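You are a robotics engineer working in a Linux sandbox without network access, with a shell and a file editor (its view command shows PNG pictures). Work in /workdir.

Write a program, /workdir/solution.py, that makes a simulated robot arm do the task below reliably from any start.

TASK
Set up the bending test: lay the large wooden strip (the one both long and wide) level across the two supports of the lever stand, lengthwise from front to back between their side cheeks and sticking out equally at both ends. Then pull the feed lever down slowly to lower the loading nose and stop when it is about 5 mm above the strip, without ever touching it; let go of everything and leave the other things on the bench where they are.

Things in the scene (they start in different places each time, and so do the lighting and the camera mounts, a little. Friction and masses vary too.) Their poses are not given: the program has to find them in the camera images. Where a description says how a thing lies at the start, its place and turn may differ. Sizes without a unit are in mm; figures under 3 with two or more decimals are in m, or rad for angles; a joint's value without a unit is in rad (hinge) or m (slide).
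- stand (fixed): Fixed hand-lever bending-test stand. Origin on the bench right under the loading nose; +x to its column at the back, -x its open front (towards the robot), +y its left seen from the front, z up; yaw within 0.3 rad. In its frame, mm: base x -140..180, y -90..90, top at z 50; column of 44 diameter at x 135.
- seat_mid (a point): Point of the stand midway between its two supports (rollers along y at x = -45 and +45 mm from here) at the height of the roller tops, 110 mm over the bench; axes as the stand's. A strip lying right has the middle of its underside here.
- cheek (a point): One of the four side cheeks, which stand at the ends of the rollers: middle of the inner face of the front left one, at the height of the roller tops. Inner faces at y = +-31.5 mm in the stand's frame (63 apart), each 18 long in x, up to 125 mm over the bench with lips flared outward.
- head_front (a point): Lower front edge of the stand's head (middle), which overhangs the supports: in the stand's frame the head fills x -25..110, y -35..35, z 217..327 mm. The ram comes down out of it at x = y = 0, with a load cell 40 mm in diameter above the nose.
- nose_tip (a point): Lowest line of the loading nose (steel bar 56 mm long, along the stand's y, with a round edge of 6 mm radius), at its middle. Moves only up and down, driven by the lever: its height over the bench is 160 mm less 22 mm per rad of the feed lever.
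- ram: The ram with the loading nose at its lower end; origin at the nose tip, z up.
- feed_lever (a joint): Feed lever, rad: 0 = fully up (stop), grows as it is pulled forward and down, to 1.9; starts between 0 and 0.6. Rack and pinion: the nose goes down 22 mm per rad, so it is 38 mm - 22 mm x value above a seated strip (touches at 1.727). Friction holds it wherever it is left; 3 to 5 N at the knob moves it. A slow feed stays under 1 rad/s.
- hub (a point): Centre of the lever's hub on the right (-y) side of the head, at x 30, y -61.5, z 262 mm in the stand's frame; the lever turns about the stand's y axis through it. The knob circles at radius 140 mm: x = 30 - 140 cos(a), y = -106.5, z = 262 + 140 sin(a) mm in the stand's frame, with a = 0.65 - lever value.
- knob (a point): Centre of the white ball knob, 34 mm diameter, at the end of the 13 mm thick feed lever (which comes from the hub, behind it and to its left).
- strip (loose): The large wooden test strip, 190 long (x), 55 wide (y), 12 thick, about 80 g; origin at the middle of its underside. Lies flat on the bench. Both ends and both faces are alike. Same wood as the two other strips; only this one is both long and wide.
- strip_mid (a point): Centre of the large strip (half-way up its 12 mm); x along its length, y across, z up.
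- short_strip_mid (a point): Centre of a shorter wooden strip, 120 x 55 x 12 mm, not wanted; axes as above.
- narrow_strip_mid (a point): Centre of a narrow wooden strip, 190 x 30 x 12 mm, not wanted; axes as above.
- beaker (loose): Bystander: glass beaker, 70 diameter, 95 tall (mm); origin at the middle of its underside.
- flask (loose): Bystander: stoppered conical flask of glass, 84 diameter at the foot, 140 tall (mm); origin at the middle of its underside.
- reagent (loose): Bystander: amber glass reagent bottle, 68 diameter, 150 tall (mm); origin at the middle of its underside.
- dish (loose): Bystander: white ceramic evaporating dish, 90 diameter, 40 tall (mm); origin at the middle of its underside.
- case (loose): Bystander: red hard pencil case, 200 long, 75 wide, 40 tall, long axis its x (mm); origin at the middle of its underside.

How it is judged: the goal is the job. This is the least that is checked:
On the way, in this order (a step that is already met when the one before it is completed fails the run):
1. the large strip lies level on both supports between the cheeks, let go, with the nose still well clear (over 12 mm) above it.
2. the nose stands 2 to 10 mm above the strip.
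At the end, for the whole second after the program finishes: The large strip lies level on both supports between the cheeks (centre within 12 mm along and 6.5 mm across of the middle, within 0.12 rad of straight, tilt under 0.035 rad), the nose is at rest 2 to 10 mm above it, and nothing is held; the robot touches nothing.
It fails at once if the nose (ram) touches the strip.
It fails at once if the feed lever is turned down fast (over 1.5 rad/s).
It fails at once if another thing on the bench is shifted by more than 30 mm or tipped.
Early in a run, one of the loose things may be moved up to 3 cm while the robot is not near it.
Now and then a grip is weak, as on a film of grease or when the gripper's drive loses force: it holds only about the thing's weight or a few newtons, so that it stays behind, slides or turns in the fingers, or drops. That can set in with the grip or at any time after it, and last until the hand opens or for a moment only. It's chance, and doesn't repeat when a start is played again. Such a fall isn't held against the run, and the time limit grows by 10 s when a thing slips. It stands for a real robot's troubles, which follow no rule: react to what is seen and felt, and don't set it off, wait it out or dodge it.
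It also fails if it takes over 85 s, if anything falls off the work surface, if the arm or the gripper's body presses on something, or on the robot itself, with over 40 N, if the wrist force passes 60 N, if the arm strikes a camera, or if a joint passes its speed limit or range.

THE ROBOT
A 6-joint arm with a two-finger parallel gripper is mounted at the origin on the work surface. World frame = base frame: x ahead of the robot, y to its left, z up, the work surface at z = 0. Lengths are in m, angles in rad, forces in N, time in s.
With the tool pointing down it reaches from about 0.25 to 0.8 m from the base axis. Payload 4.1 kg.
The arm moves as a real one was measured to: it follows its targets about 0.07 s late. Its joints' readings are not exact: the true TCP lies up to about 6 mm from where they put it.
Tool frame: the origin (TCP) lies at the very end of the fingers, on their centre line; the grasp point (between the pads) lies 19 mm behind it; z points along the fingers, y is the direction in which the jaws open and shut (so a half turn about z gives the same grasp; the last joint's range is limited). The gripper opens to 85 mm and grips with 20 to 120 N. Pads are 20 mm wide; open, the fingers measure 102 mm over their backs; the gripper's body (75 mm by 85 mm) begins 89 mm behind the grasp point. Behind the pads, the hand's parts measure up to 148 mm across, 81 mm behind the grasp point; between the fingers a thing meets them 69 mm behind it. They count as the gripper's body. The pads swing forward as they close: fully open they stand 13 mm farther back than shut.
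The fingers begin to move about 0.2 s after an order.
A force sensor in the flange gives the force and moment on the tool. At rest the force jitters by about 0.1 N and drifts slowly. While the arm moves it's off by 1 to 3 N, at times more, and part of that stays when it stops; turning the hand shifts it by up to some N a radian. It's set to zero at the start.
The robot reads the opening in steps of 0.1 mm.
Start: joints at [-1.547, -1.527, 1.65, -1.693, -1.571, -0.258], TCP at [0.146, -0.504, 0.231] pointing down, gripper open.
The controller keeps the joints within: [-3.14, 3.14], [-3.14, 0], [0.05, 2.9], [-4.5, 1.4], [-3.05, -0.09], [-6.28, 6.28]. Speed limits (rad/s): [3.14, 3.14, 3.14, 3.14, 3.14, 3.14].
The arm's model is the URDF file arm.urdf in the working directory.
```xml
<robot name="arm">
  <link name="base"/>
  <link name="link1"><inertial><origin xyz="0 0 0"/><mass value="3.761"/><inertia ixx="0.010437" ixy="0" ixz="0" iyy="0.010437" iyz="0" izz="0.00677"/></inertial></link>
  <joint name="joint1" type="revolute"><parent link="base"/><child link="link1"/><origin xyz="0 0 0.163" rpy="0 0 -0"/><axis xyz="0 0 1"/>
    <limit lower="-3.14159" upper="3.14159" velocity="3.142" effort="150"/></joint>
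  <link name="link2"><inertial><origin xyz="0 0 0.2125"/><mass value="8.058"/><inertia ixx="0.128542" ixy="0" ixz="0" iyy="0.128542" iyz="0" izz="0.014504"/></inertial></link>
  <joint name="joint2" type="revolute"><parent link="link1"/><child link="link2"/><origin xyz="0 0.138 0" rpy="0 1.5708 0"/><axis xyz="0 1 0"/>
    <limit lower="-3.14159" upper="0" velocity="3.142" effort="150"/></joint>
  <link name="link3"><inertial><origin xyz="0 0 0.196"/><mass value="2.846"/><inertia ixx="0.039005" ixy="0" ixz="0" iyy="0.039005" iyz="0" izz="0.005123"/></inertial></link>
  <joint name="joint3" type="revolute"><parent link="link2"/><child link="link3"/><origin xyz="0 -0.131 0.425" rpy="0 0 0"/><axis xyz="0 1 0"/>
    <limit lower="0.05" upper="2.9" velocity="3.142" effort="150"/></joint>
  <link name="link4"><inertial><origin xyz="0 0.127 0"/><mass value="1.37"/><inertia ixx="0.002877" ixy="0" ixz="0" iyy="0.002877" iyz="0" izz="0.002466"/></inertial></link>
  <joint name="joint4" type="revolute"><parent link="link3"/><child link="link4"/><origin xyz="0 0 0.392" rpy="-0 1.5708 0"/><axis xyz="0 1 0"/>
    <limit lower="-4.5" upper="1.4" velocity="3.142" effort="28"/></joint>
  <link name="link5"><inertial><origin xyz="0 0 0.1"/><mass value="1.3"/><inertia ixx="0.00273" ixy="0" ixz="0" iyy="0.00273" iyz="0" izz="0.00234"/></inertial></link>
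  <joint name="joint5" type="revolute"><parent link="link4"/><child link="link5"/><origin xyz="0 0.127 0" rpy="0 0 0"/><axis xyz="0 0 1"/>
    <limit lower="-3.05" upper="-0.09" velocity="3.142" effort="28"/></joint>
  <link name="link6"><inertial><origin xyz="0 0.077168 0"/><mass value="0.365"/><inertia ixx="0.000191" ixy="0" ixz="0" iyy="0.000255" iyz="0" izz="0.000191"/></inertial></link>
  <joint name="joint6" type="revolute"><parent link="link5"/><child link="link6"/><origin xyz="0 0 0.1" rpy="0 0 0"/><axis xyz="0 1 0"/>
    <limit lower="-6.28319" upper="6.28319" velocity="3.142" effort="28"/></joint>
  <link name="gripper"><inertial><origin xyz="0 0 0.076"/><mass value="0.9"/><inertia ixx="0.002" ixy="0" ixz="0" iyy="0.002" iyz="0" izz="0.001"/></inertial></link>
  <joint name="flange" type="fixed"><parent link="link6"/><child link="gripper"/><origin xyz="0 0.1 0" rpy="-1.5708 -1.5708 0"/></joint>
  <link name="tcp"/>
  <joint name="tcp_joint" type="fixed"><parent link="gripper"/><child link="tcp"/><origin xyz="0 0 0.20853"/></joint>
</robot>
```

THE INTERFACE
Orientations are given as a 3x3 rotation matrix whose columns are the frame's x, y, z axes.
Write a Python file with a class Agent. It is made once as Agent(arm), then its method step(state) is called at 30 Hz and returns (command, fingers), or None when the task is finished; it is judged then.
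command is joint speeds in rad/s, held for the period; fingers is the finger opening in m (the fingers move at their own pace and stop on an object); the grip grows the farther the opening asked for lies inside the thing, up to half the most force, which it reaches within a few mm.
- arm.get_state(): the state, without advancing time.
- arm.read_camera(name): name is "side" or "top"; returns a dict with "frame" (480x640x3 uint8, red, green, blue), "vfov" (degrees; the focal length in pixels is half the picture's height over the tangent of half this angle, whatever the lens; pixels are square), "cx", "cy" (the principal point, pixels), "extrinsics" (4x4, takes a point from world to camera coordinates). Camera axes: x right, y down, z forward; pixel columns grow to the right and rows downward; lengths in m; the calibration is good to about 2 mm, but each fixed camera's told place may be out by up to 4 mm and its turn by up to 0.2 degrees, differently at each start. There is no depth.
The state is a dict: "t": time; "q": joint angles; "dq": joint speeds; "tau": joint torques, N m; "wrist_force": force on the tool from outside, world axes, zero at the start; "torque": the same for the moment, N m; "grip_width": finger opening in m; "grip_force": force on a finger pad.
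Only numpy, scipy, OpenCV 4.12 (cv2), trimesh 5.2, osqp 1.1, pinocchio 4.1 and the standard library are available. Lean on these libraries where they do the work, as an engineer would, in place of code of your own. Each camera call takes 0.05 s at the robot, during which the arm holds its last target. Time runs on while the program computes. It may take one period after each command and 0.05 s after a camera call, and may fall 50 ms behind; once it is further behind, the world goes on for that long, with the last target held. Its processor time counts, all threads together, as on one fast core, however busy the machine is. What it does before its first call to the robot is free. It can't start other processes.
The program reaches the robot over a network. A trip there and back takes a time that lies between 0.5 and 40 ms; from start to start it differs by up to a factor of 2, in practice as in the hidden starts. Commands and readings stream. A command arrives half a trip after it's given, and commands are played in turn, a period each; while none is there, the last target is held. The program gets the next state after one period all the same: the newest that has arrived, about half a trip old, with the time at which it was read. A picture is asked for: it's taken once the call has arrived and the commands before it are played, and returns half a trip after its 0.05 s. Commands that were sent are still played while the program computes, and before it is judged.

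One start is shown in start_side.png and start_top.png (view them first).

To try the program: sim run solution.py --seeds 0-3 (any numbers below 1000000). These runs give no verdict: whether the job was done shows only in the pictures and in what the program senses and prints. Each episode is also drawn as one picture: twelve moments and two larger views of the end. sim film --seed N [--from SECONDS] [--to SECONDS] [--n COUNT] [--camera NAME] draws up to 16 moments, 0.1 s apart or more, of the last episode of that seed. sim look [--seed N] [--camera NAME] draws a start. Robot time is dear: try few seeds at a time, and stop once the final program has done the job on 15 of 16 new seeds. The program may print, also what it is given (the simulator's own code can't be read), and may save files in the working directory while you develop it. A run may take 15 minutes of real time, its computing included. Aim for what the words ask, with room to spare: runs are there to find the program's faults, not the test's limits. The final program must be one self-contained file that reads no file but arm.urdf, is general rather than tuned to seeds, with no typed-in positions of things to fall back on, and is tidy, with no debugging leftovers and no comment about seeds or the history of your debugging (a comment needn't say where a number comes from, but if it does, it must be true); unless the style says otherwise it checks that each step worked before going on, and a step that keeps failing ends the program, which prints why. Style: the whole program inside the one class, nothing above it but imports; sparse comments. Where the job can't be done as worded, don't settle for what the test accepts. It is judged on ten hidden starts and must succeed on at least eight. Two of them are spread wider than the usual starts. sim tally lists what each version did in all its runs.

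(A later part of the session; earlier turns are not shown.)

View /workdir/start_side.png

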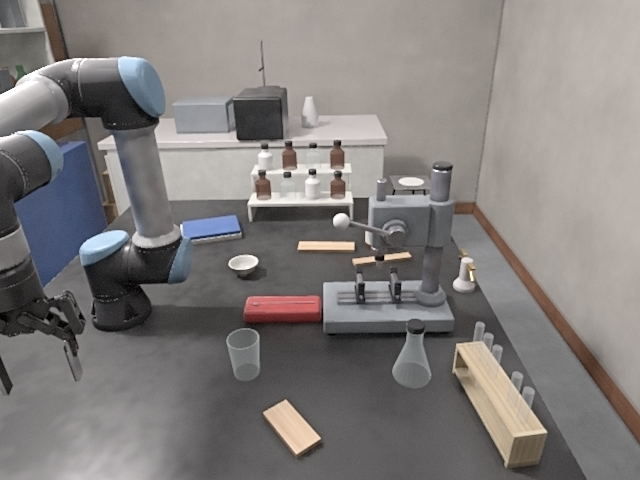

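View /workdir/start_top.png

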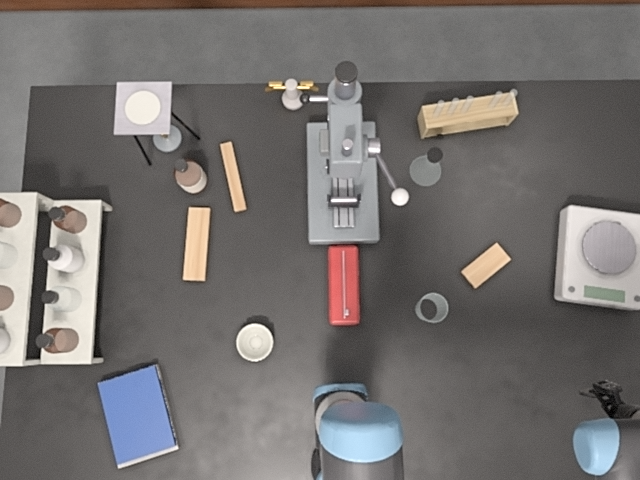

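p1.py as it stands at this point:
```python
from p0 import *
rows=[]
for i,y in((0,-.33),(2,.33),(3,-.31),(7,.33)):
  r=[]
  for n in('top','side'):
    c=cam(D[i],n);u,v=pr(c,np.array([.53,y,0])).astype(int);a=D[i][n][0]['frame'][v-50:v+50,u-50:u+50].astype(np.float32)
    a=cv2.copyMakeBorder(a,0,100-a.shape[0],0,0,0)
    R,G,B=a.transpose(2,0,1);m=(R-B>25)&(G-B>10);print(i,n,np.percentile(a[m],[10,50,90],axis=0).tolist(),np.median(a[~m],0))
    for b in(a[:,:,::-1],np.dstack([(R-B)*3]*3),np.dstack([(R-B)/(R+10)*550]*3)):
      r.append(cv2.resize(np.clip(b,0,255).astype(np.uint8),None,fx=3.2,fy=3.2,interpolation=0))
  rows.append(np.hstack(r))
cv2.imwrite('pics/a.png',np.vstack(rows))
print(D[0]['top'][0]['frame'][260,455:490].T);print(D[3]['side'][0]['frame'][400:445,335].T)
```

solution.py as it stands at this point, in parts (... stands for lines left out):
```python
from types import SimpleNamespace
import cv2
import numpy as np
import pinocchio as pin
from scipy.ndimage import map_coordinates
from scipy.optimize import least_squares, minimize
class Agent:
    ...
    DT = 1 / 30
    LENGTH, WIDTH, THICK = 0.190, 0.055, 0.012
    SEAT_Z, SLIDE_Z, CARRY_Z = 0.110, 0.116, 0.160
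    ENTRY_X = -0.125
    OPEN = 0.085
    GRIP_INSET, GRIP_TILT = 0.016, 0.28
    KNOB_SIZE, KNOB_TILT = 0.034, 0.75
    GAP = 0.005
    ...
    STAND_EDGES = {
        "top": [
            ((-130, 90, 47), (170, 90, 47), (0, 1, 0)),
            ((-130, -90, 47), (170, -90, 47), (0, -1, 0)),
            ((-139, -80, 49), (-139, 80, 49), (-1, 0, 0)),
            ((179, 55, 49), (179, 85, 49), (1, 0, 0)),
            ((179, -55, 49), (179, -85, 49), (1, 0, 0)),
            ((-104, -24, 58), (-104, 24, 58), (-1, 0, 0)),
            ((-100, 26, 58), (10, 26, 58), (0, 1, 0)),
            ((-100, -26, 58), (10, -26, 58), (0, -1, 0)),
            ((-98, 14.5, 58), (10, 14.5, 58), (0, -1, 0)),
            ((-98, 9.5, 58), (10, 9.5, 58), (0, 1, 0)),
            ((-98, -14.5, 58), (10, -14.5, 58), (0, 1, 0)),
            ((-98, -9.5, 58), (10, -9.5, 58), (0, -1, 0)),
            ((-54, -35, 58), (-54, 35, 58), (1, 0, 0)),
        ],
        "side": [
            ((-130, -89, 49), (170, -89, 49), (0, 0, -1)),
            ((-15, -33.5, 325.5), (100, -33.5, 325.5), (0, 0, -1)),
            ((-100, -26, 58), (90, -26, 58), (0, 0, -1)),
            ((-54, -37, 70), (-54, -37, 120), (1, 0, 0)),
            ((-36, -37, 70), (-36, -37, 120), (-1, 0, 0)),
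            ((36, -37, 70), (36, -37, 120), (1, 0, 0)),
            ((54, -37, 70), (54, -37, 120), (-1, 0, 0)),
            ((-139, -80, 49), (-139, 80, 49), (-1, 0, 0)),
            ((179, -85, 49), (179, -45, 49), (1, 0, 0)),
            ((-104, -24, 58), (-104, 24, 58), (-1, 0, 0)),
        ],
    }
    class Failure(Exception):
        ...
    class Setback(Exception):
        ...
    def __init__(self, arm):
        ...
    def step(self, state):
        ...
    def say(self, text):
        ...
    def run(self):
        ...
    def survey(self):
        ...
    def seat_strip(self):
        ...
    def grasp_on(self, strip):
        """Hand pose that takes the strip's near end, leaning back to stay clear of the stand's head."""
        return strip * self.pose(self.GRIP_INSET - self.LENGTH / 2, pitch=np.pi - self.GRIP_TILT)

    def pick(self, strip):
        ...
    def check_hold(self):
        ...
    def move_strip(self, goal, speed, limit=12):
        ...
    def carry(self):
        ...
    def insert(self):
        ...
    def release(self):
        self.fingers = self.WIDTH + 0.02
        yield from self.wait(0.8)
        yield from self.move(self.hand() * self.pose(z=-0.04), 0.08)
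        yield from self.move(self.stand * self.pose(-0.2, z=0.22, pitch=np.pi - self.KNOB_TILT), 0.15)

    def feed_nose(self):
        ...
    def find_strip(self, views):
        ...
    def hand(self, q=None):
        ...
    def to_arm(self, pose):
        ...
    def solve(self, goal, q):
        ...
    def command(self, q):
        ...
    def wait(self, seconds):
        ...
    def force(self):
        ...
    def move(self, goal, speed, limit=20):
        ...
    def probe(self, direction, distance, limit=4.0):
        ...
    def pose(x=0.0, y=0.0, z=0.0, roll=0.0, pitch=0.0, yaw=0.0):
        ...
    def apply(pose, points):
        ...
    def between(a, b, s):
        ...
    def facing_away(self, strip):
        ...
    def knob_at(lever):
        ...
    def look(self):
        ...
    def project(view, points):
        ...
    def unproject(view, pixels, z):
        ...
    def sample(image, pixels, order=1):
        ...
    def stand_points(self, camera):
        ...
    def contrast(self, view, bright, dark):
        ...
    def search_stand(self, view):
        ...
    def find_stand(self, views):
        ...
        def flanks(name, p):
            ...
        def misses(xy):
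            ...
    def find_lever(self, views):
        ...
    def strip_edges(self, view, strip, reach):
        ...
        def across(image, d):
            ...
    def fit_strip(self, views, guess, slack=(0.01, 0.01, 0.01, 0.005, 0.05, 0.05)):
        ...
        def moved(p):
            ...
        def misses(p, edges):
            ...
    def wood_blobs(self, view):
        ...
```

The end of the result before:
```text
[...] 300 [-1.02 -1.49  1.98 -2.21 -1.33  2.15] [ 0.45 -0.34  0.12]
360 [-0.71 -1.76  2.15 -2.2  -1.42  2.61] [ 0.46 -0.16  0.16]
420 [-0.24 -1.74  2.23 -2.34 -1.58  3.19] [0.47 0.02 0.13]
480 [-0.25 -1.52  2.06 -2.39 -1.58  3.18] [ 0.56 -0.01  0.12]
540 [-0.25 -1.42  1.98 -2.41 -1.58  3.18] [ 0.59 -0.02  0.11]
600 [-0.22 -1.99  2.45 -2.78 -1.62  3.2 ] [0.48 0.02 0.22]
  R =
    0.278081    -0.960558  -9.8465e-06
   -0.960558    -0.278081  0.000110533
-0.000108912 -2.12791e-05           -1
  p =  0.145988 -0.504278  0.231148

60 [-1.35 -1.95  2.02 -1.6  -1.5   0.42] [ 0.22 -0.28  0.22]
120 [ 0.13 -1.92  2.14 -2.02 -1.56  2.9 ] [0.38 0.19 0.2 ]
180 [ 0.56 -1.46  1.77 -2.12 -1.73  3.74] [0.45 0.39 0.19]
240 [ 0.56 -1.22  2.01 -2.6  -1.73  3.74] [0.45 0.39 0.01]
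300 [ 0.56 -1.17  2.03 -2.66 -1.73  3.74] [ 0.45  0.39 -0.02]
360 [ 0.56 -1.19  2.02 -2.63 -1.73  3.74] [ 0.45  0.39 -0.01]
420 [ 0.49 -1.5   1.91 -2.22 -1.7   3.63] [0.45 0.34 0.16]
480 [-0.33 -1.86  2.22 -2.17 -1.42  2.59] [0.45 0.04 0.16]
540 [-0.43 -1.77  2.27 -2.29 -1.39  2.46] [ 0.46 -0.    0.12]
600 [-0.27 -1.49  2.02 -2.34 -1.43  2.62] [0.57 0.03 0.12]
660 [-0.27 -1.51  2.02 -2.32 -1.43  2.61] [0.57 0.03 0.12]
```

```bash
cd /workdir; sed -i 's/pitch=np.pi - self\./roll=np.pi, pitch=-self./' solution.py; cat solution.py devtail.py > dev.py; time sim run dev.py --seeds 0-1
```

```text
seed 0: ran (21.05 s, 0.2 s of it while the program computed)
  peaks (forces smoothed over 0.04 s; joint_speed as a share of its limit): {'wrist_N': 15.24, 'joint_speed': 0.31}
  printed:
    [ 0.4 s] fit [ -47.3 -326.6   -0.     0.1   -0.   282.8] d [ 1.1 -1.5 -0.   0.1 -0.  -3.8] seen [ 62.5 100. ]
    [ 2.8 s] fit [ -46.9 -326.4   -0.     0.1   -0.   281. ] d [-4.5 -3.2 -0.   0.1 -0.  -2.8] seen [53.8 85. ]
    [ 7.2 s] fit [ -46.  -324.3   -2.1    1.8  -20.7  259.1] d [  0.8   2.1  -1.1   1.8 -20.5 -21.9] seen [58.8 82.5]
    [ 7.9 s] fit [ -46.9 -323.3   26.6    2.2  -18.7  251.8] d [-0.9  1.1 -1.3  0.4  2.  -7.3] seen [47.5 60. ]
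    [ 9.1 s] fit [ -47.  -323.3  161.1    1.6   -6.6  252.6] d [-0.1  0.   1.1 -0.6 12.1  0.8] seen [46.2 50. ]
    [10.6 s] fit [ -87.5 -161.3  161.6    2.4    6.6  142.6] d [-1.5  0.3  1.   1.4  9.8 16.3] seen [58.8 71.2]
    [12.0 s] fit [-125.8    2.1  158.1    1.1    5.1   -1. ] d [-0.8  2.1 -1.9  1.1  5.1 -1. ] seen [78.8 31.2]
    [12.7 s] fit [-125.    -0.3  135.4    1.2   -2.8    2.8] d [-0.  -0.3  0.4  1.2 -2.8  2.8] seen [85. 55.]
    [13.3 s] fit [-125.3   -0.2  116.5    2.     3.    -0.9] d [-0.3 -0.2  0.5  2.   3.  -0.9] seen [82.5 71.2]
    [14.6 s] fit [-70.8   0.3 116.3   1.8   4.5   2.1] d [-0.8  0.3  0.3  1.8  4.5  2.1] seen [60.  78.8]
    [16.1 s] fit [  0.8   0.4 115.4   2.   -4.7   5.3] d [ 0.8  0.4 -0.6  2.  -4.7  5.3] seen [22.5 77.5]
    [19.4 s] fit [ -0.4  -0.  109.8   2.1   4.9  -3.9] d [-0.4 -0.  -0.2  2.1  4.9 -3.9] seen [53.8 96.2]
    data/r_667_958.pkl
seed 1: ran (23.99 s, 0.2 s of it while the program computed)
  peaks (forces smoothed over 0.04 s; joint_speed as a share of its limit): {'wrist_N': 15.48, 'joint_speed': 0.5}
  printed:
    [ 0.4 s] fit [ -22.3  352.7    0.     0.1   -0.  -323.9] d [-0.9  0.4  0.   0.1 -0.  -9. ] seen [93.8 50. ]
    [ 5.4 s] fit [  -2.5  337.5    0.     0.1   -0.  -315.7] d [ 1.5  0.6  0.   0.1 -0.  -6.4] seen [81.2 75. ]
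    [ 9.9 s] fit [   0.8  338.4    3.1    2.5    0.4 -370.1] d [  3.2   0.9   3.9   2.4   0.9 -54.4] seen [82.5 85. ]
    [10.6 s] fit [  -0.7  337.4   30.3    4.8    6.3 -377.7] d [-1.6 -1.  -2.8  2.2  5.9 -7.6] seen [50. 85.]
    [11.8 s] fit [   8.3  335.7  158.2    6.3   -0.9 -380.5] d [ 9.  -1.8 -1.8  1.5 -7.2 -2.8] seen [78.8 56.2]
    [13.4 s] fit [ -63.7  168.6  160.3    5.4   17.5 -192.8] d [-5.4  0.7  1.2  2.4 18.2 -2.6] seen [66.2 67.5]
    [15.0 s] fit [-123.    -1.1  159.5    2.    -4.8    2.9] d [ 2.  -1.1 -0.5  2.  -4.8  2.9] seen [70.  82.5]
    [15.7 s] fit [-125.1    0.4  134.8    1.7   -4.7   -8.9] d [-0.1  0.4 -0.2  1.7 -4.7 -8.9] seen [76.2 80. ]
    [16.3 s] fit [-124.4   -0.3  115.8    1.7    0.4    2.7] d [ 0.6 -0.3 -0.2  1.7  0.4  2.7] seen [80.  71.2]
    [17.5 s] fit [-70.3   0.6 115.9   1.8   2.4   7.6] d [-0.3  0.6 -0.1  1.8  2.4  7.6] seen [67.5 80. ]
    [19.0 s] fit [ -3.7  -0.4 116.4   1.2 -24.9 -29.5] d [ -3.7  -0.4   0.4   1.2 -24.9 -29.5] seen [35. 85.]
    [22.4 s] fit [ -1.4  -0.2 110.6   2.2 -14.5  -9.3] d [ -1.4  -0.2   0.6   2.2 -14.5  -9.3] seen [53.8 78.8]
    data/r_647_1048.pkl
seed 0 drawn, picture: /workdir/pics/film_14_0.png
seed 1 drawn, picture: /workdir/pics/film_14_1.png
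2 run

real	0m25.279s
user	0m0.023s
sys	0m0.011s
```

View /workdir/pics/film_14_0.png

```bash
cd /workdir; cat > v.py <<'E'
import pickle,numpy as np,cv2,sys,pinocchio as pin
from solution import Agent
np.set_printoptions(precision=2,suppress=True,linewidth=190)
class Arm:
    def __init__(s,d):s.d=d;s.i=0
    def read_camera(s,n):return s.d['shots'][s.i+(n=='side')][2]
    def get_state(s):return s.d['log'][0][0]
def load(n):
    d=pickle.load(open(n,'rb'));a=Agent(Arm(d));a.stand=pin.SE3(d['stand']);a.pixel_shift=d['shift'];return a,d
def tiles(a,i,pose,h=60,k=4):
    a.arm.i=i;v=a.look();T=[];pose=pin.SE3(pose)
    for n in v:
        c=a.project(v[n],pose.translation).astype(int)-h;c=np.clip(c,0,[640-2*h,480-2*h])
        im=cv2.resize(a.arm.read_camera(n)['frame'][c[1]:c[1]+2*h,c[0]:c[0]+2*h,::-1],None,fx=k,fy=k,interpolation=cv2.INTER_CUBIC)
        P=np.array([(x,y,.012) for x in np.linspace(-.095,.095,8) for y in(-.0275,.0275)])
        for p in a.project(v[n],a.apply(pose,P)):cv2.circle(im,tuple(np.round((p-c+.5)*k-.5).astype(int)),1,(0,0,255),-1)
        cv2.putText(im,'%.1f'%a.arm.d['shots'][i][0],(3,15),0,.5,(0,255,255))
        T.append(im)
    return np.hstack(T)
def log(a,d,t0,t1,k=1):
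    for st,q,f in d['log'][::k]:
        if t0<=st['t']<=t1:print('%.2f'%st['t'],a.hand(st['q']).translation*1e3,(a.hand(q).translation-a.hand(st['q']).translation)*1e3,st['wrist_force'],st['torque']*100,'%.1f %.1f %.1f'%(f*1e3,st['grip_width']*1e3,st['grip_force']))
E
python - <<'E'
from v import *
C=[]
for n in('data/r_667_958.pkl','data/r_647_1048.pkl'):
    a,d=load(n);C.append(np.vstack([tiles(a,d['fits'][j][0],d['fits'][j][2]) for j in(3,8,10,11)]))
cv2.imwrite('pics/a.png',np.hstack(C))
log(a,d,8,10);log(a,d,10,19,8);log(a,d,19,20.6,2)
E
```

View /workdir/pics/a.png

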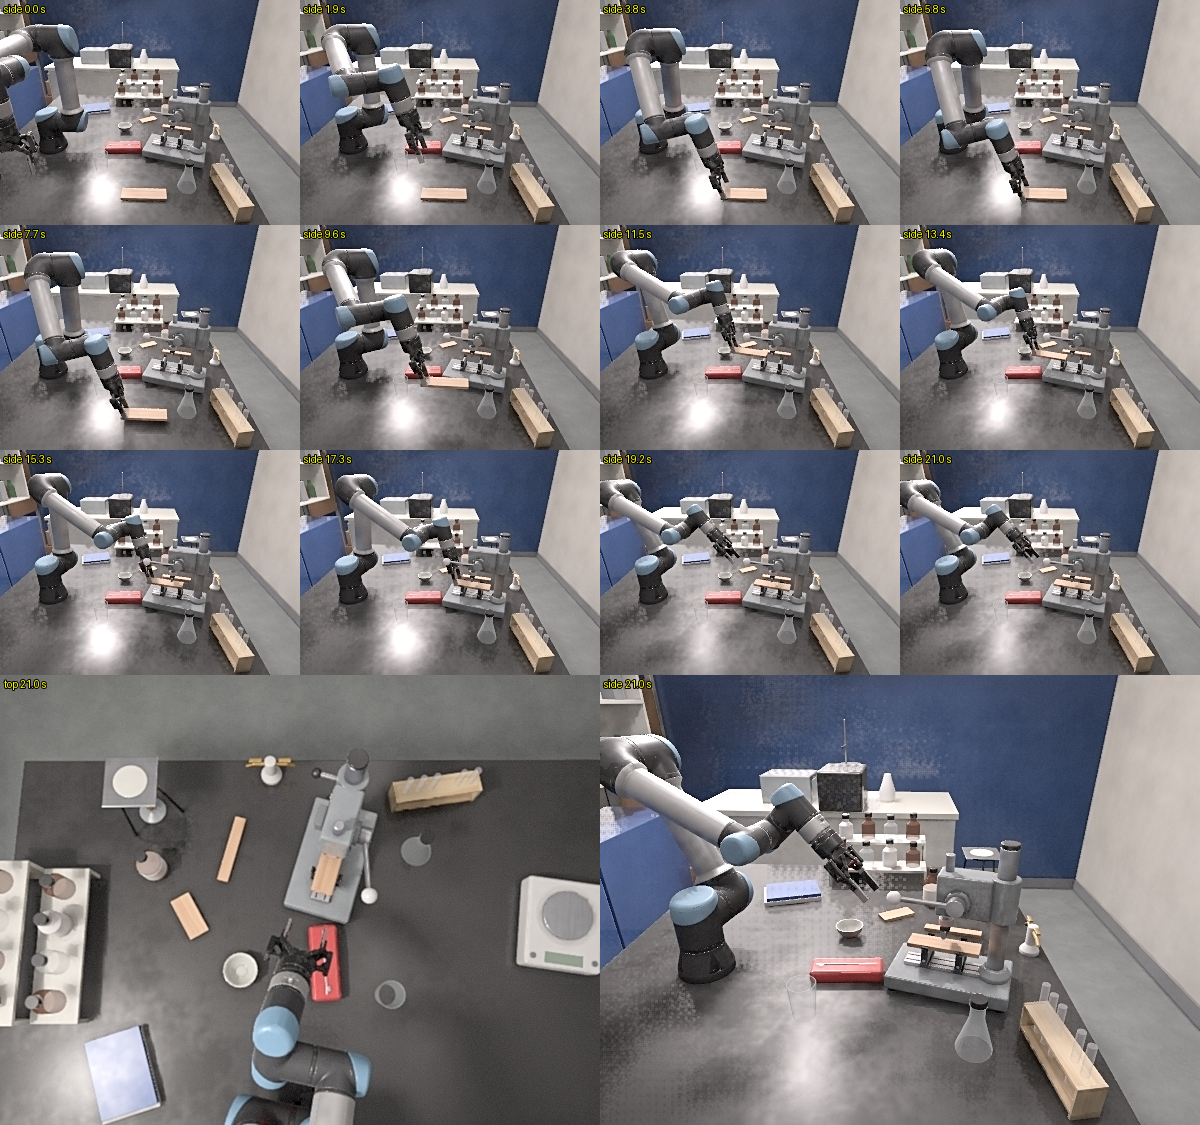

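```text
8.03 [475.53 375.91  -7.12] [ 0.    0.   -1.27] [0.66 3.78 1.12] [-1.96 44.45  6.06] 85.0 85.0 0.0
8.06 [475.53 375.92  -7.52] [ 0.   -0.   -1.27] [0.32 4.02 1.43] [-1.43 44.21  7.27] 85.0 85.0 0.0
8.09 [475.53 375.92  -7.92] [-0.   -0.   -1.27] [0.55 3.71 1.5 ] [-0.08 44.82  5.4 ] 85.0 85.0 0.0
8.12 [475.54 375.92  -8.32] [-0.   -0.01 -1.27] [0.96 3.72 1.29] [-1.71 44.34  6.7 ] 85.0 85.0 0.0
8.16 [475.54 375.91  -8.71] [-0.01  0.   -1.28] [1.04 4.1  1.12] [-0.89 44.43  7.45] 85.0 85.0 0.0
8.19 [475.53 375.92  -9.12] [-0.   -0.01 -1.27] [0.66 4.2  1.13] [-0.04 44.28  7.36] 85.0 85.0 0.0
8.22 [475.54 375.91  -9.51] [-0.01  0.   -1.27] [0.46 3.93 1.18] [-0.7  43.74  6.9 ] 85.0 85.0 0.0
8.26 [475.54 375.92  -9.92] [-0.01 -0.   -1.27] [0.29 3.78 1.05] [ 0.28 45.01  7.19] 85.0 85.0 0.0
8.29 [475.53 375.91 -10.32] [-0.    0.   -1.27] [0.17 3.83 1.46] [-1.46 43.24  6.4 ] 85.0 85.0 0.0
8.32 [475.54 375.91 -10.72] [-0.01  0.   -1.27] [0.51 3.82 1.2 ] [-1.01 44.02  7.1 ] 85.0 85.0 0.0
8.36 [475.54 375.92 -11.11] [-0.01 -0.   -1.28] [-0.09  3.1   3.51] [-19.14  40.97   2.08] 85.0 85.0 1.4
8.39 [475.66 375.93 -11.34] [0. 0. 0.] [-3.45  2.42  9.81] [-70.84  92.94 -18.02] 85.0 85.0 4.3
8.43 [475.73 375.96 -11.5 ] [-0.07 -0.03  0.48] [-7.5   1.15 15.82] [-124.39  154.89  -38.49] 85.0 85.0 7.6
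8.46 [475.74 375.97 -11.37] [-0.08 -0.04  1.26] [-6.2   1.73 11.88] [-102.5   147.21  -34.41] 85.0 85.0 5.5
8.49 [475.71 375.97 -11.1 ] [-0.05 -0.04  2.38] [-1.32  3.22  4.22] [-34.49  75.57  -7.27] 85.0 85.0 1.6
8.53 [475.65 375.96 -10.74] [ 0.01 -0.03  3.74] [0.27 3.95 0.38] [-0.39 46.14  7.23] 85.0 85.0 0.0
8.56 [475.58 375.91 -10.03] [0.08 0.02 4.85] [0.15 3.69 0.36] [-1.4  47.46  6.36] 85.0 85.0 0.0
8.59 [475.56 375.88  -8.85] [0.1  0.05 5.39] [0.37 4.01 0.28] [-0.93 45.85  6.94] 85.0 85.0 0.0
8.62 [475.56 375.88  -7.32] [0.1  0.05 5.25] [0.55 4.16 0.61] [-0.7  45.38  6.69] 85.0 85.0 0.0
8.66 [475.6 375.9  -5.6] [0.06 0.03 4.44] [0.13 3.78 0.29] [-1.07 45.56  5.25] 85.0 85.0 0.0
8.69 [475.66 375.93  -3.91] [0.   0.   3.07] [0.21 3.63 0.52] [-1.36 45.7   6.43] 85.0 85.0 0.0
8.72 [475.71 375.96  -2.48] [-0.05 -0.04  1.64] [0.53 3.92 0.62] [ 0.27 44.69  6.61] 85.0 85.0 0.0
8.76 [475.77 375.99  -1.46] [-0.11 -0.07  0.62] [0.65 4.01 1.02] [-0.26 44.18  6.56] 85.0 85.0 0.0
8.79 [475.79 376.02  -0.92] [-0.13 -0.09  0.08] [0.61 4.4  0.87] [ 0.33 43.81  7.19] 85.0 85.0 0.0
8.82 [475.76 376.    -0.75] [-0.1  -0.07 -0.09] [0.33 3.93 0.81] [-0.95 44.65  5.76] 85.0 85.0 0.0
8.86 [475.73 375.98  -0.73] [-0.07 -0.05 -0.12] [0.25 3.96 0.65] [-1.03 45.66  6.72] 85.0 85.0 0.0
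8.89 [475.72 375.97  -0.73] [-0.06 -0.04 -0.11] [0.47 3.81 0.69] [-0.91 46.17  6.99] 85.0 85.0 0.0
8.93 [475.69 375.95  -0.78] [-0.03 -0.02 -0.06] [0.13 4.   0.61] [-0.61 44.64  6.75] 43.0 85.0 0.0
8.96 [475.67 375.94  -0.8 ] [-0.01 -0.01 -0.04] [0.12 4.1  0.52] [-0.35 46.26  6.45] 43.0 85.0 0.0
8.99 [475.67 375.93  -0.82] [-0.01 -0.   -0.02] [0.36 4.23 0.49] [-0.43 46.55  7.35] 43.0 85.0 0.0
9.03 [475.67 375.93  -0.83] [-0.   -0.   -0.01] [0.41 4.02 0.53] [-0.75 45.03  6.14] 43.0 85.0 0.0
9.06 [475.67 375.93  -0.83] [-0.   -0.   -0.01] [0.18 4.01 0.54] [ 0.21 45.96  6.47] 43.0 85.0 0.0
9.09 [475.66 375.93  -0.84] [-0.   -0.   -0.01] [0.3  4.   0.54] [-0.31 45.32  7.01] 43.0 85.0 0.0
9.12 [475.66 375.93  -0.84] [-0.   -0.   -0.01] [0.11 4.16 0.51] [-2.14 45.24  6.41] 43.0 85.0 0.0
9.16 [475.66 375.93  -0.84] [-0.   -0.   -0.01] [0.5  3.99 0.51] [ 0.42 45.77  7.25] 43.0 82.6 0.0
9.19 [475.66 375.93  -0.84] [-0.   -0.   -0.01] [0.47 4.02 0.44] [ 0.63 44.67  7.62] 43.0 77.8 0.0
9.22 [475.66 375.93  -0.84] [-0.   -0.   -0.01] [0.5  4.18 0.54] [-3.09 45.87  6.29] 43.0 72.8 0.1
9.26 [475.66 375.9   -0.84] [-0.    0.03  0.  ] [0.37 3.54 0.74] [-14.52  46.12   1.92] 43.0 67.8 0.2
9.29 [475.66 375.89  -0.84] [-0.    0.04  0.  ] [0.15 3.79 0.63] [-14.63  46.14   1.51] 43.0 62.9 0.2
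9.32 [475.68 375.89  -0.83] [-0.02  0.04 -0.01] [0.24 3.46 0.72] [-16.02  46.1    2.25] 43.0 57.9 0.2
9.36 [475.8  375.99  -0.64] [-0.14 -0.06 -0.2 ] [-8.55  1.16 21.48] [-78.75 117.29 -36.11] 43.0 53.2 31.2
9.39 [476.23 376.28   0.15] [-0.57 -0.35 -0.99] [-6.22  2.41 15.36] [-57.84 108.04 -17.12] 43.0 50.9 61.7
9.43 [476.21 376.27   0.15] [-0.54 -0.34 -1.  ] [-3.93  2.98 12.11] [-42.75  61.99 -12.01] 43.0 50.9 61.0
9.46 [476.2  376.27   0.16] [-0.54 -0.34 -1.  ] [-3.66  2.78 11.81] [-42.16  62.17 -10.69] 43.0 50.9 61.0
9.49 [476.21 376.27   0.17] [-0.55 -0.34 -1.01] [-3.82  3.05 12.1 ] [-41.62  62.66 -10.84] 43.0 50.9 61.0
9.53 [476.21 376.28   0.17] [-0.55 -0.35 -1.01] [-3.85  2.73 12.06] [-40.99  62.35 -10.22] 43.0 50.9 61.0
9.56 [476.21 376.28   0.17] [-0.55 -0.35 -1.01] [-3.56  2.84 12.23] [-41.82  62.74 -10.59] 43.0 50.9 61.0
9.59 [476.21 376.27   0.17] [-0.55 -0.34 -1.01] [-3.75  2.87 12.1 ] [-40.76  61.49  -9.76] 43.0 50.9 61.0
9.62 [476.2  376.28   0.16] [-0.54 -0.35 -1.  ] [-3.7   2.84 12.21] [-41.76  61.98 -10.14] 43.0 50.9 61.0
9.66 [476.2  376.28   0.16] [-0.54 -0.35 -1.01] [-4.1   2.77 12.26] [-41.22  62.84 -10.89] 43.0 50.9 61.0
9.69 [476.2  376.28   0.16] [-0.54 -0.35 -1.01] [-3.65  2.99 12.05] [-41.79  61.27 -11.42] 43.0 50.9 61.0
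9.72 [476.2  376.28   0.16] [-0.54 -0.35 -1.  ] [-3.6   2.72 12.03] [-41.91  61.62 -10.49] 43.0 50.9 61.0
9.76 [476.2  376.28   0.16] [-0.54 -0.35 -1.01] [-3.89  2.84 12.13] [-41.69  62.16  -9.99] 43.0 50.9 61.0
9.79 [476.2  376.28   0.17] [-0.54 -0.35 -1.01] [-3.69  2.87 12.12] [-41.37  62.57 -11.15] 43.0 50.9 61.0
9.82 [476.21 376.27   0.16] [-0.55 -0.34 -1.01] [-3.89  2.86 12.05] [-41.73  61.66 -10.58] 43.0 50.9 61.0
9.86 [476.2  376.28   0.17] [-0.54 -0.35 -1.01] [-3.86  3.01 12.12] [-42.32  61.81 -11.13] 43.0 50.9 61.0
9.89 [476.2  376.27   0.16] [-0.54 -0.34 -1.  ] [-3.52  2.82 12.21] [-41.47  63.5  -11.15] 43.0 50.9 61.0
9.93 [476.21 376.27   0.16] [-0.55 -0.34 -0.4 ] [-3.84  2.94 12.26] [-41.27  62.24 -10.6 ] 43.0 50.9 61.0
10.28 [475.38 375.77  11.04] [ 0.28  0.16 12.94] [ 1.03  3.39 -0.52] [-0.64 62.78  7.09] 43.0 50.7 62.0
10.55 [475.7  375.99  29.28] [-0.04 -0.06 -0.12] [ 0.87  4.25 -0.18] [ 0.07 61.64  7.05] 43.0 50.7 61.9
10.93 [475.3  375.72  36.49] [ 0.36  0.21 16.18] [ 0.5   3.76 -1.35] [ 0.19 66.5   6.73] 43.0 50.7 62.0
11.20 [475.57 375.9   88.28] [ 0.09  0.03 25.78] [ 0.    3.64 -0.25] [ 0.59 62.2   5.49] 43.0 50.7 62.0
11.47 [475.79 376.05 145.41] [-0.13 -0.12 11.42] [1.27 3.58 0.15] [-0.07 56.83  6.79] 43.0 50.7 62.0
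11.73 [475.63 375.95 158.91] [ 0.03 -0.02 -0.03] [ 0.51  3.57 -0.92] [ 0.82 61.59  6.54] 43.0 50.7 61.9
12.12 [474.86 368.31 158.72] [ -0.99 -12.09   0.25] [ 1.08  4.82 -0.6 ] [ 9.95 59.34 10.53] 43.0 50.7 62.0
12.39 [471.21 327.79 158.94] [ -2.01 -22.8    0.27] [ 1.03  3.99 -0.14] [ 3.05 60.33  9.26] 43.0 50.7 62.0
12.66 [465.72 267.12 159.28] [ -2.19 -24.33   0.22] [0.19 3.99 0.57] [-7.37 60.63  6.93] 43.0 50.7 62.0
12.93 [460.58 210.7  159.57] [ -1.43 -16.12   0.15] [0.79 3.9  0.58] [-17.7   61.43   5.6 ] 43.0 50.7 62.0
13.19 [457.93 181.1  159.77] [-0.17 -1.74  0.02] [-0.25  3.68 -0.02] [-22.72  60.02   5.36] 43.0 50.7 62.0
13.57 [457.66 179.25 159.67] [-0.05 -2.86  0.09] [0.33 5.1  0.08] [-4.31 60.19  9.73] 43.0 50.7 62.0
13.84 [456.67 159.5  159.47] [ -0.75 -17.65  -0.01] [ 0.16  5.2  -0.88] [-1.12 61.21 10.96] 43.0 50.7 62.0
14.11 [454.18 107.27 159.02] [ -1.17 -25.15  -0.11] [0.58 4.28 0.2 ] [-10.99  60.91   8.49] 43.0 50.7 62.0
14.38 [451.18  44.43 158.53] [ -1.08 -22.04  -0.15] [-0.41  4.19  0.1 ] [-22.09  62.73   6.98] 43.0 50.7 62.0
14.64 [448.83  -2.52 158.05] [-0.42 -9.63  0.02] [-0.25  4.32  0.63] [-31.24  60.7    5.03] 43.0 50.7 62.0
14.91 [448.21 -15.23 157.94] [0.06 0.09 0.1 ] [-0.36  5.13 -0.13] [-20.98  61.43   9.77] 43.0 50.7 62.0
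15.30 [447.79 -15.   152.25] [-0.98  0.36 -9.39] [-0.47  4.88  0.18] [-21.12  57.82   7.57] 43.0 50.7 61.9
15.57 [445.77 -14.28 134.08] [ 0.18 -0.07 -0.16] [-0.38  4.7  -0.94] [-20.43  64.5    8.13] 43.0 50.7 62.0
15.95 [446.04 -14.54 131.6 ] [ 0.17 -0.46 -8.46] [-0.38  4.33  0.92] [-17.55  58.33   7.72] 43.0 50.7 62.0
16.22 [446.16 -15.37 115.46] [ 0.23 -0.09  0.1 ] [-0.36  4.45 -0.03] [-19.97  60.43   8.26] 43.0 50.7 62.0
16.61 [447.9  -15.   115.45] [4.6  1.3  0.12] [-0.81  4.59  0.1 ] [-21.12  65.21   8.76] 43.0 50.7 62.0
16.88 [464.48 -10.23 115.56] [9.53 2.75 0.08] [-0.56  4.44 -0.64] [-20.62  61.85   7.74] 43.0 50.7 62.0
17.14 [487.45  -3.56 115.58] [6.85 1.95 0.12] [-0.32  5.02 -0.19] [-17.44  55.16   9.4 ] 43.0 50.7 62.0
17.41 [498.36  -0.37 115.6 ] [0.24 0.01 0.11] [-0.07  4.51 -0.69] [-19.12  57.1    7.66] 43.0 50.7 62.0
17.79 [499.1  -0.2 115.6] [2.85 0.78 0.1 ] [-0.38  4.79 -0.1 ] [-21.76  63.83   8.42] 43.0 50.7 61.9
18.06 [510.94   3.1  115.61] [8.2  2.28 0.06] [ 0.02  4.65 -0.22] [-20.27  61.92   7.61] 43.0 50.7 62.0
18.32 [533.34   9.37 115.55] [9.56 2.66 0.08] [-0.45  4.55  0.18] [-19.38  59.51   7.27] 43.0 50.7 62.0
18.59 [555.26  15.52 115.47] [6.24 1.71 0.12] [-0.11  4.98 -0.41] [-18.63  56.85   8.57] 43.0 50.7 62.0
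18.86 [565.86  18.5  115.46] [0.43 0.07 0.13] [0.07 4.3  0.07] [-17.8   55.92   7.34] 43.0 50.7 61.9
19.18 [566.2   18.58 115.46] [ 0.09 -0.01 -0.28] [-0.39  3.9  -0.01] [-18.79  60.11   7.08] 43.0 50.7 61.9
19.25 [566.23  18.57 115.38] [ 0.06 -0.   -0.99] [-0.08  3.87  0.57] [-18.92  59.4    6.46] 43.0 50.7 62.0
19.32 [566.23  18.57 114.76] [ 0.06  0.   -1.18] [ 0.24  4.25 -0.1 ] [-18.68  60.08   7.31] 43.0 50.7 61.9
19.38 [566.21  18.57 113.95] [ 0.08 -0.   -1.16] [ 0.3   4.33 -0.24] [-18.85  60.58   7.43] 43.0 50.7 61.9
19.45 [566.2   18.58 113.14] [ 0.09 -0.01 -1.16] [0.04 3.78 0.  ] [-20.62  60.78   6.38] 43.0 50.7 61.9
19.52 [566.2   18.58 112.33] [ 0.09 -0.01 -1.15] [-0.05  4.12  0.02] [-20.16  60.11   6.82] 43.0 50.7 61.9
19.58 [566.2   18.58 111.54] [ 0.09 -0.01 -1.15] [-0.05  4.13 -0.06] [-19.05  59.93   6.98] 43.0 50.7 61.9
19.65 [566.19  18.57 110.74] [ 0.1  -0.   -1.15] [-0.29  4.5   0.09] [-19.74  59.94   7.49] 43.0 50.7 61.9
19.72 [566.22  18.57 109.97] [ 0.07 -0.   -1.18] [-1.33  4.33  1.21] [-18.03  64.52   8.43] 43.0 50.7 62.0
19.78 [566.27  18.55 109.26] [0. 0. 0.] [-1.65  3.61  2.57] [-14.35  69.66  10.27] 43.0 50.7 62.1
19.85 [566.25  18.54 108.86] [0.02 0.01 0.41] [-0.93  3.91  2.16] [-9.68 46.22  7.85] 75.0 50.7 62.2
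19.92 [566.31  18.56 109.26] [-0.04 -0.01  0.  ] [-1.06  4.33  2.21] [-3.27 61.22 13.97] 75.0 50.7 62.1
19.98 [566.33  18.57 109.36] [-0.05 -0.01 -0.09] [-0.65  4.46  1.86] [-5.4  49.74 10.47] 75.0 50.7 62.1
20.05 [566.31  18.57 109.34] [-0.04 -0.02 -0.08] [-0.87  4.48  0.94] [-2.7  59.47 13.87] 75.0 53.2 30.2
20.12 [566.27  18.56 109.28] [ 0.   -0.01 -0.01] [-0.46  4.38  0.8 ] [-15.09  46.68   7.61] 75.0 62.9 0.0
20.18 [566.27  18.55 109.26] [0. 0. 0.] [-0.42  4.07  0.61] [-15.08  46.5    8.1 ] 75.0 72.8 0.0
20.25 [566.28  18.55 109.28] [-0.01  0.   -0.01] [-0.18  4.14  0.6 ] [-15.24  46.94   7.53] 75.0 74.9 0.0
20.32 [566.27  18.55 109.26] [0. 0. 0.] [-0.38  4.34  0.55] [-14.8   46.74   7.41] 75.0 75.0 0.0
20.38 [566.27  18.55 109.26] [0. 0. 0.] [-0.04  4.29  0.79] [-15.18  45.14   7.18] 75.0 75.0 0.0
20.45 [566.27  18.55 109.26] [0. 0. 0.] [-0.21  4.34  0.48] [-15.49  46.2    8.66] 75.0 75.0 0.0
20.52 [566.27  18.55 109.27] [-0.    0.   -0.01] [-0.48  4.32  0.48] [-14.75  45.48   7.15] 75.0 75.0 0.0
20.58 [566.27  18.55 109.26] [0. 0. 0.] [-0.55  4.25  0.61] [-15.46  45.12   7.23] 75.0 75.0 0.0
```

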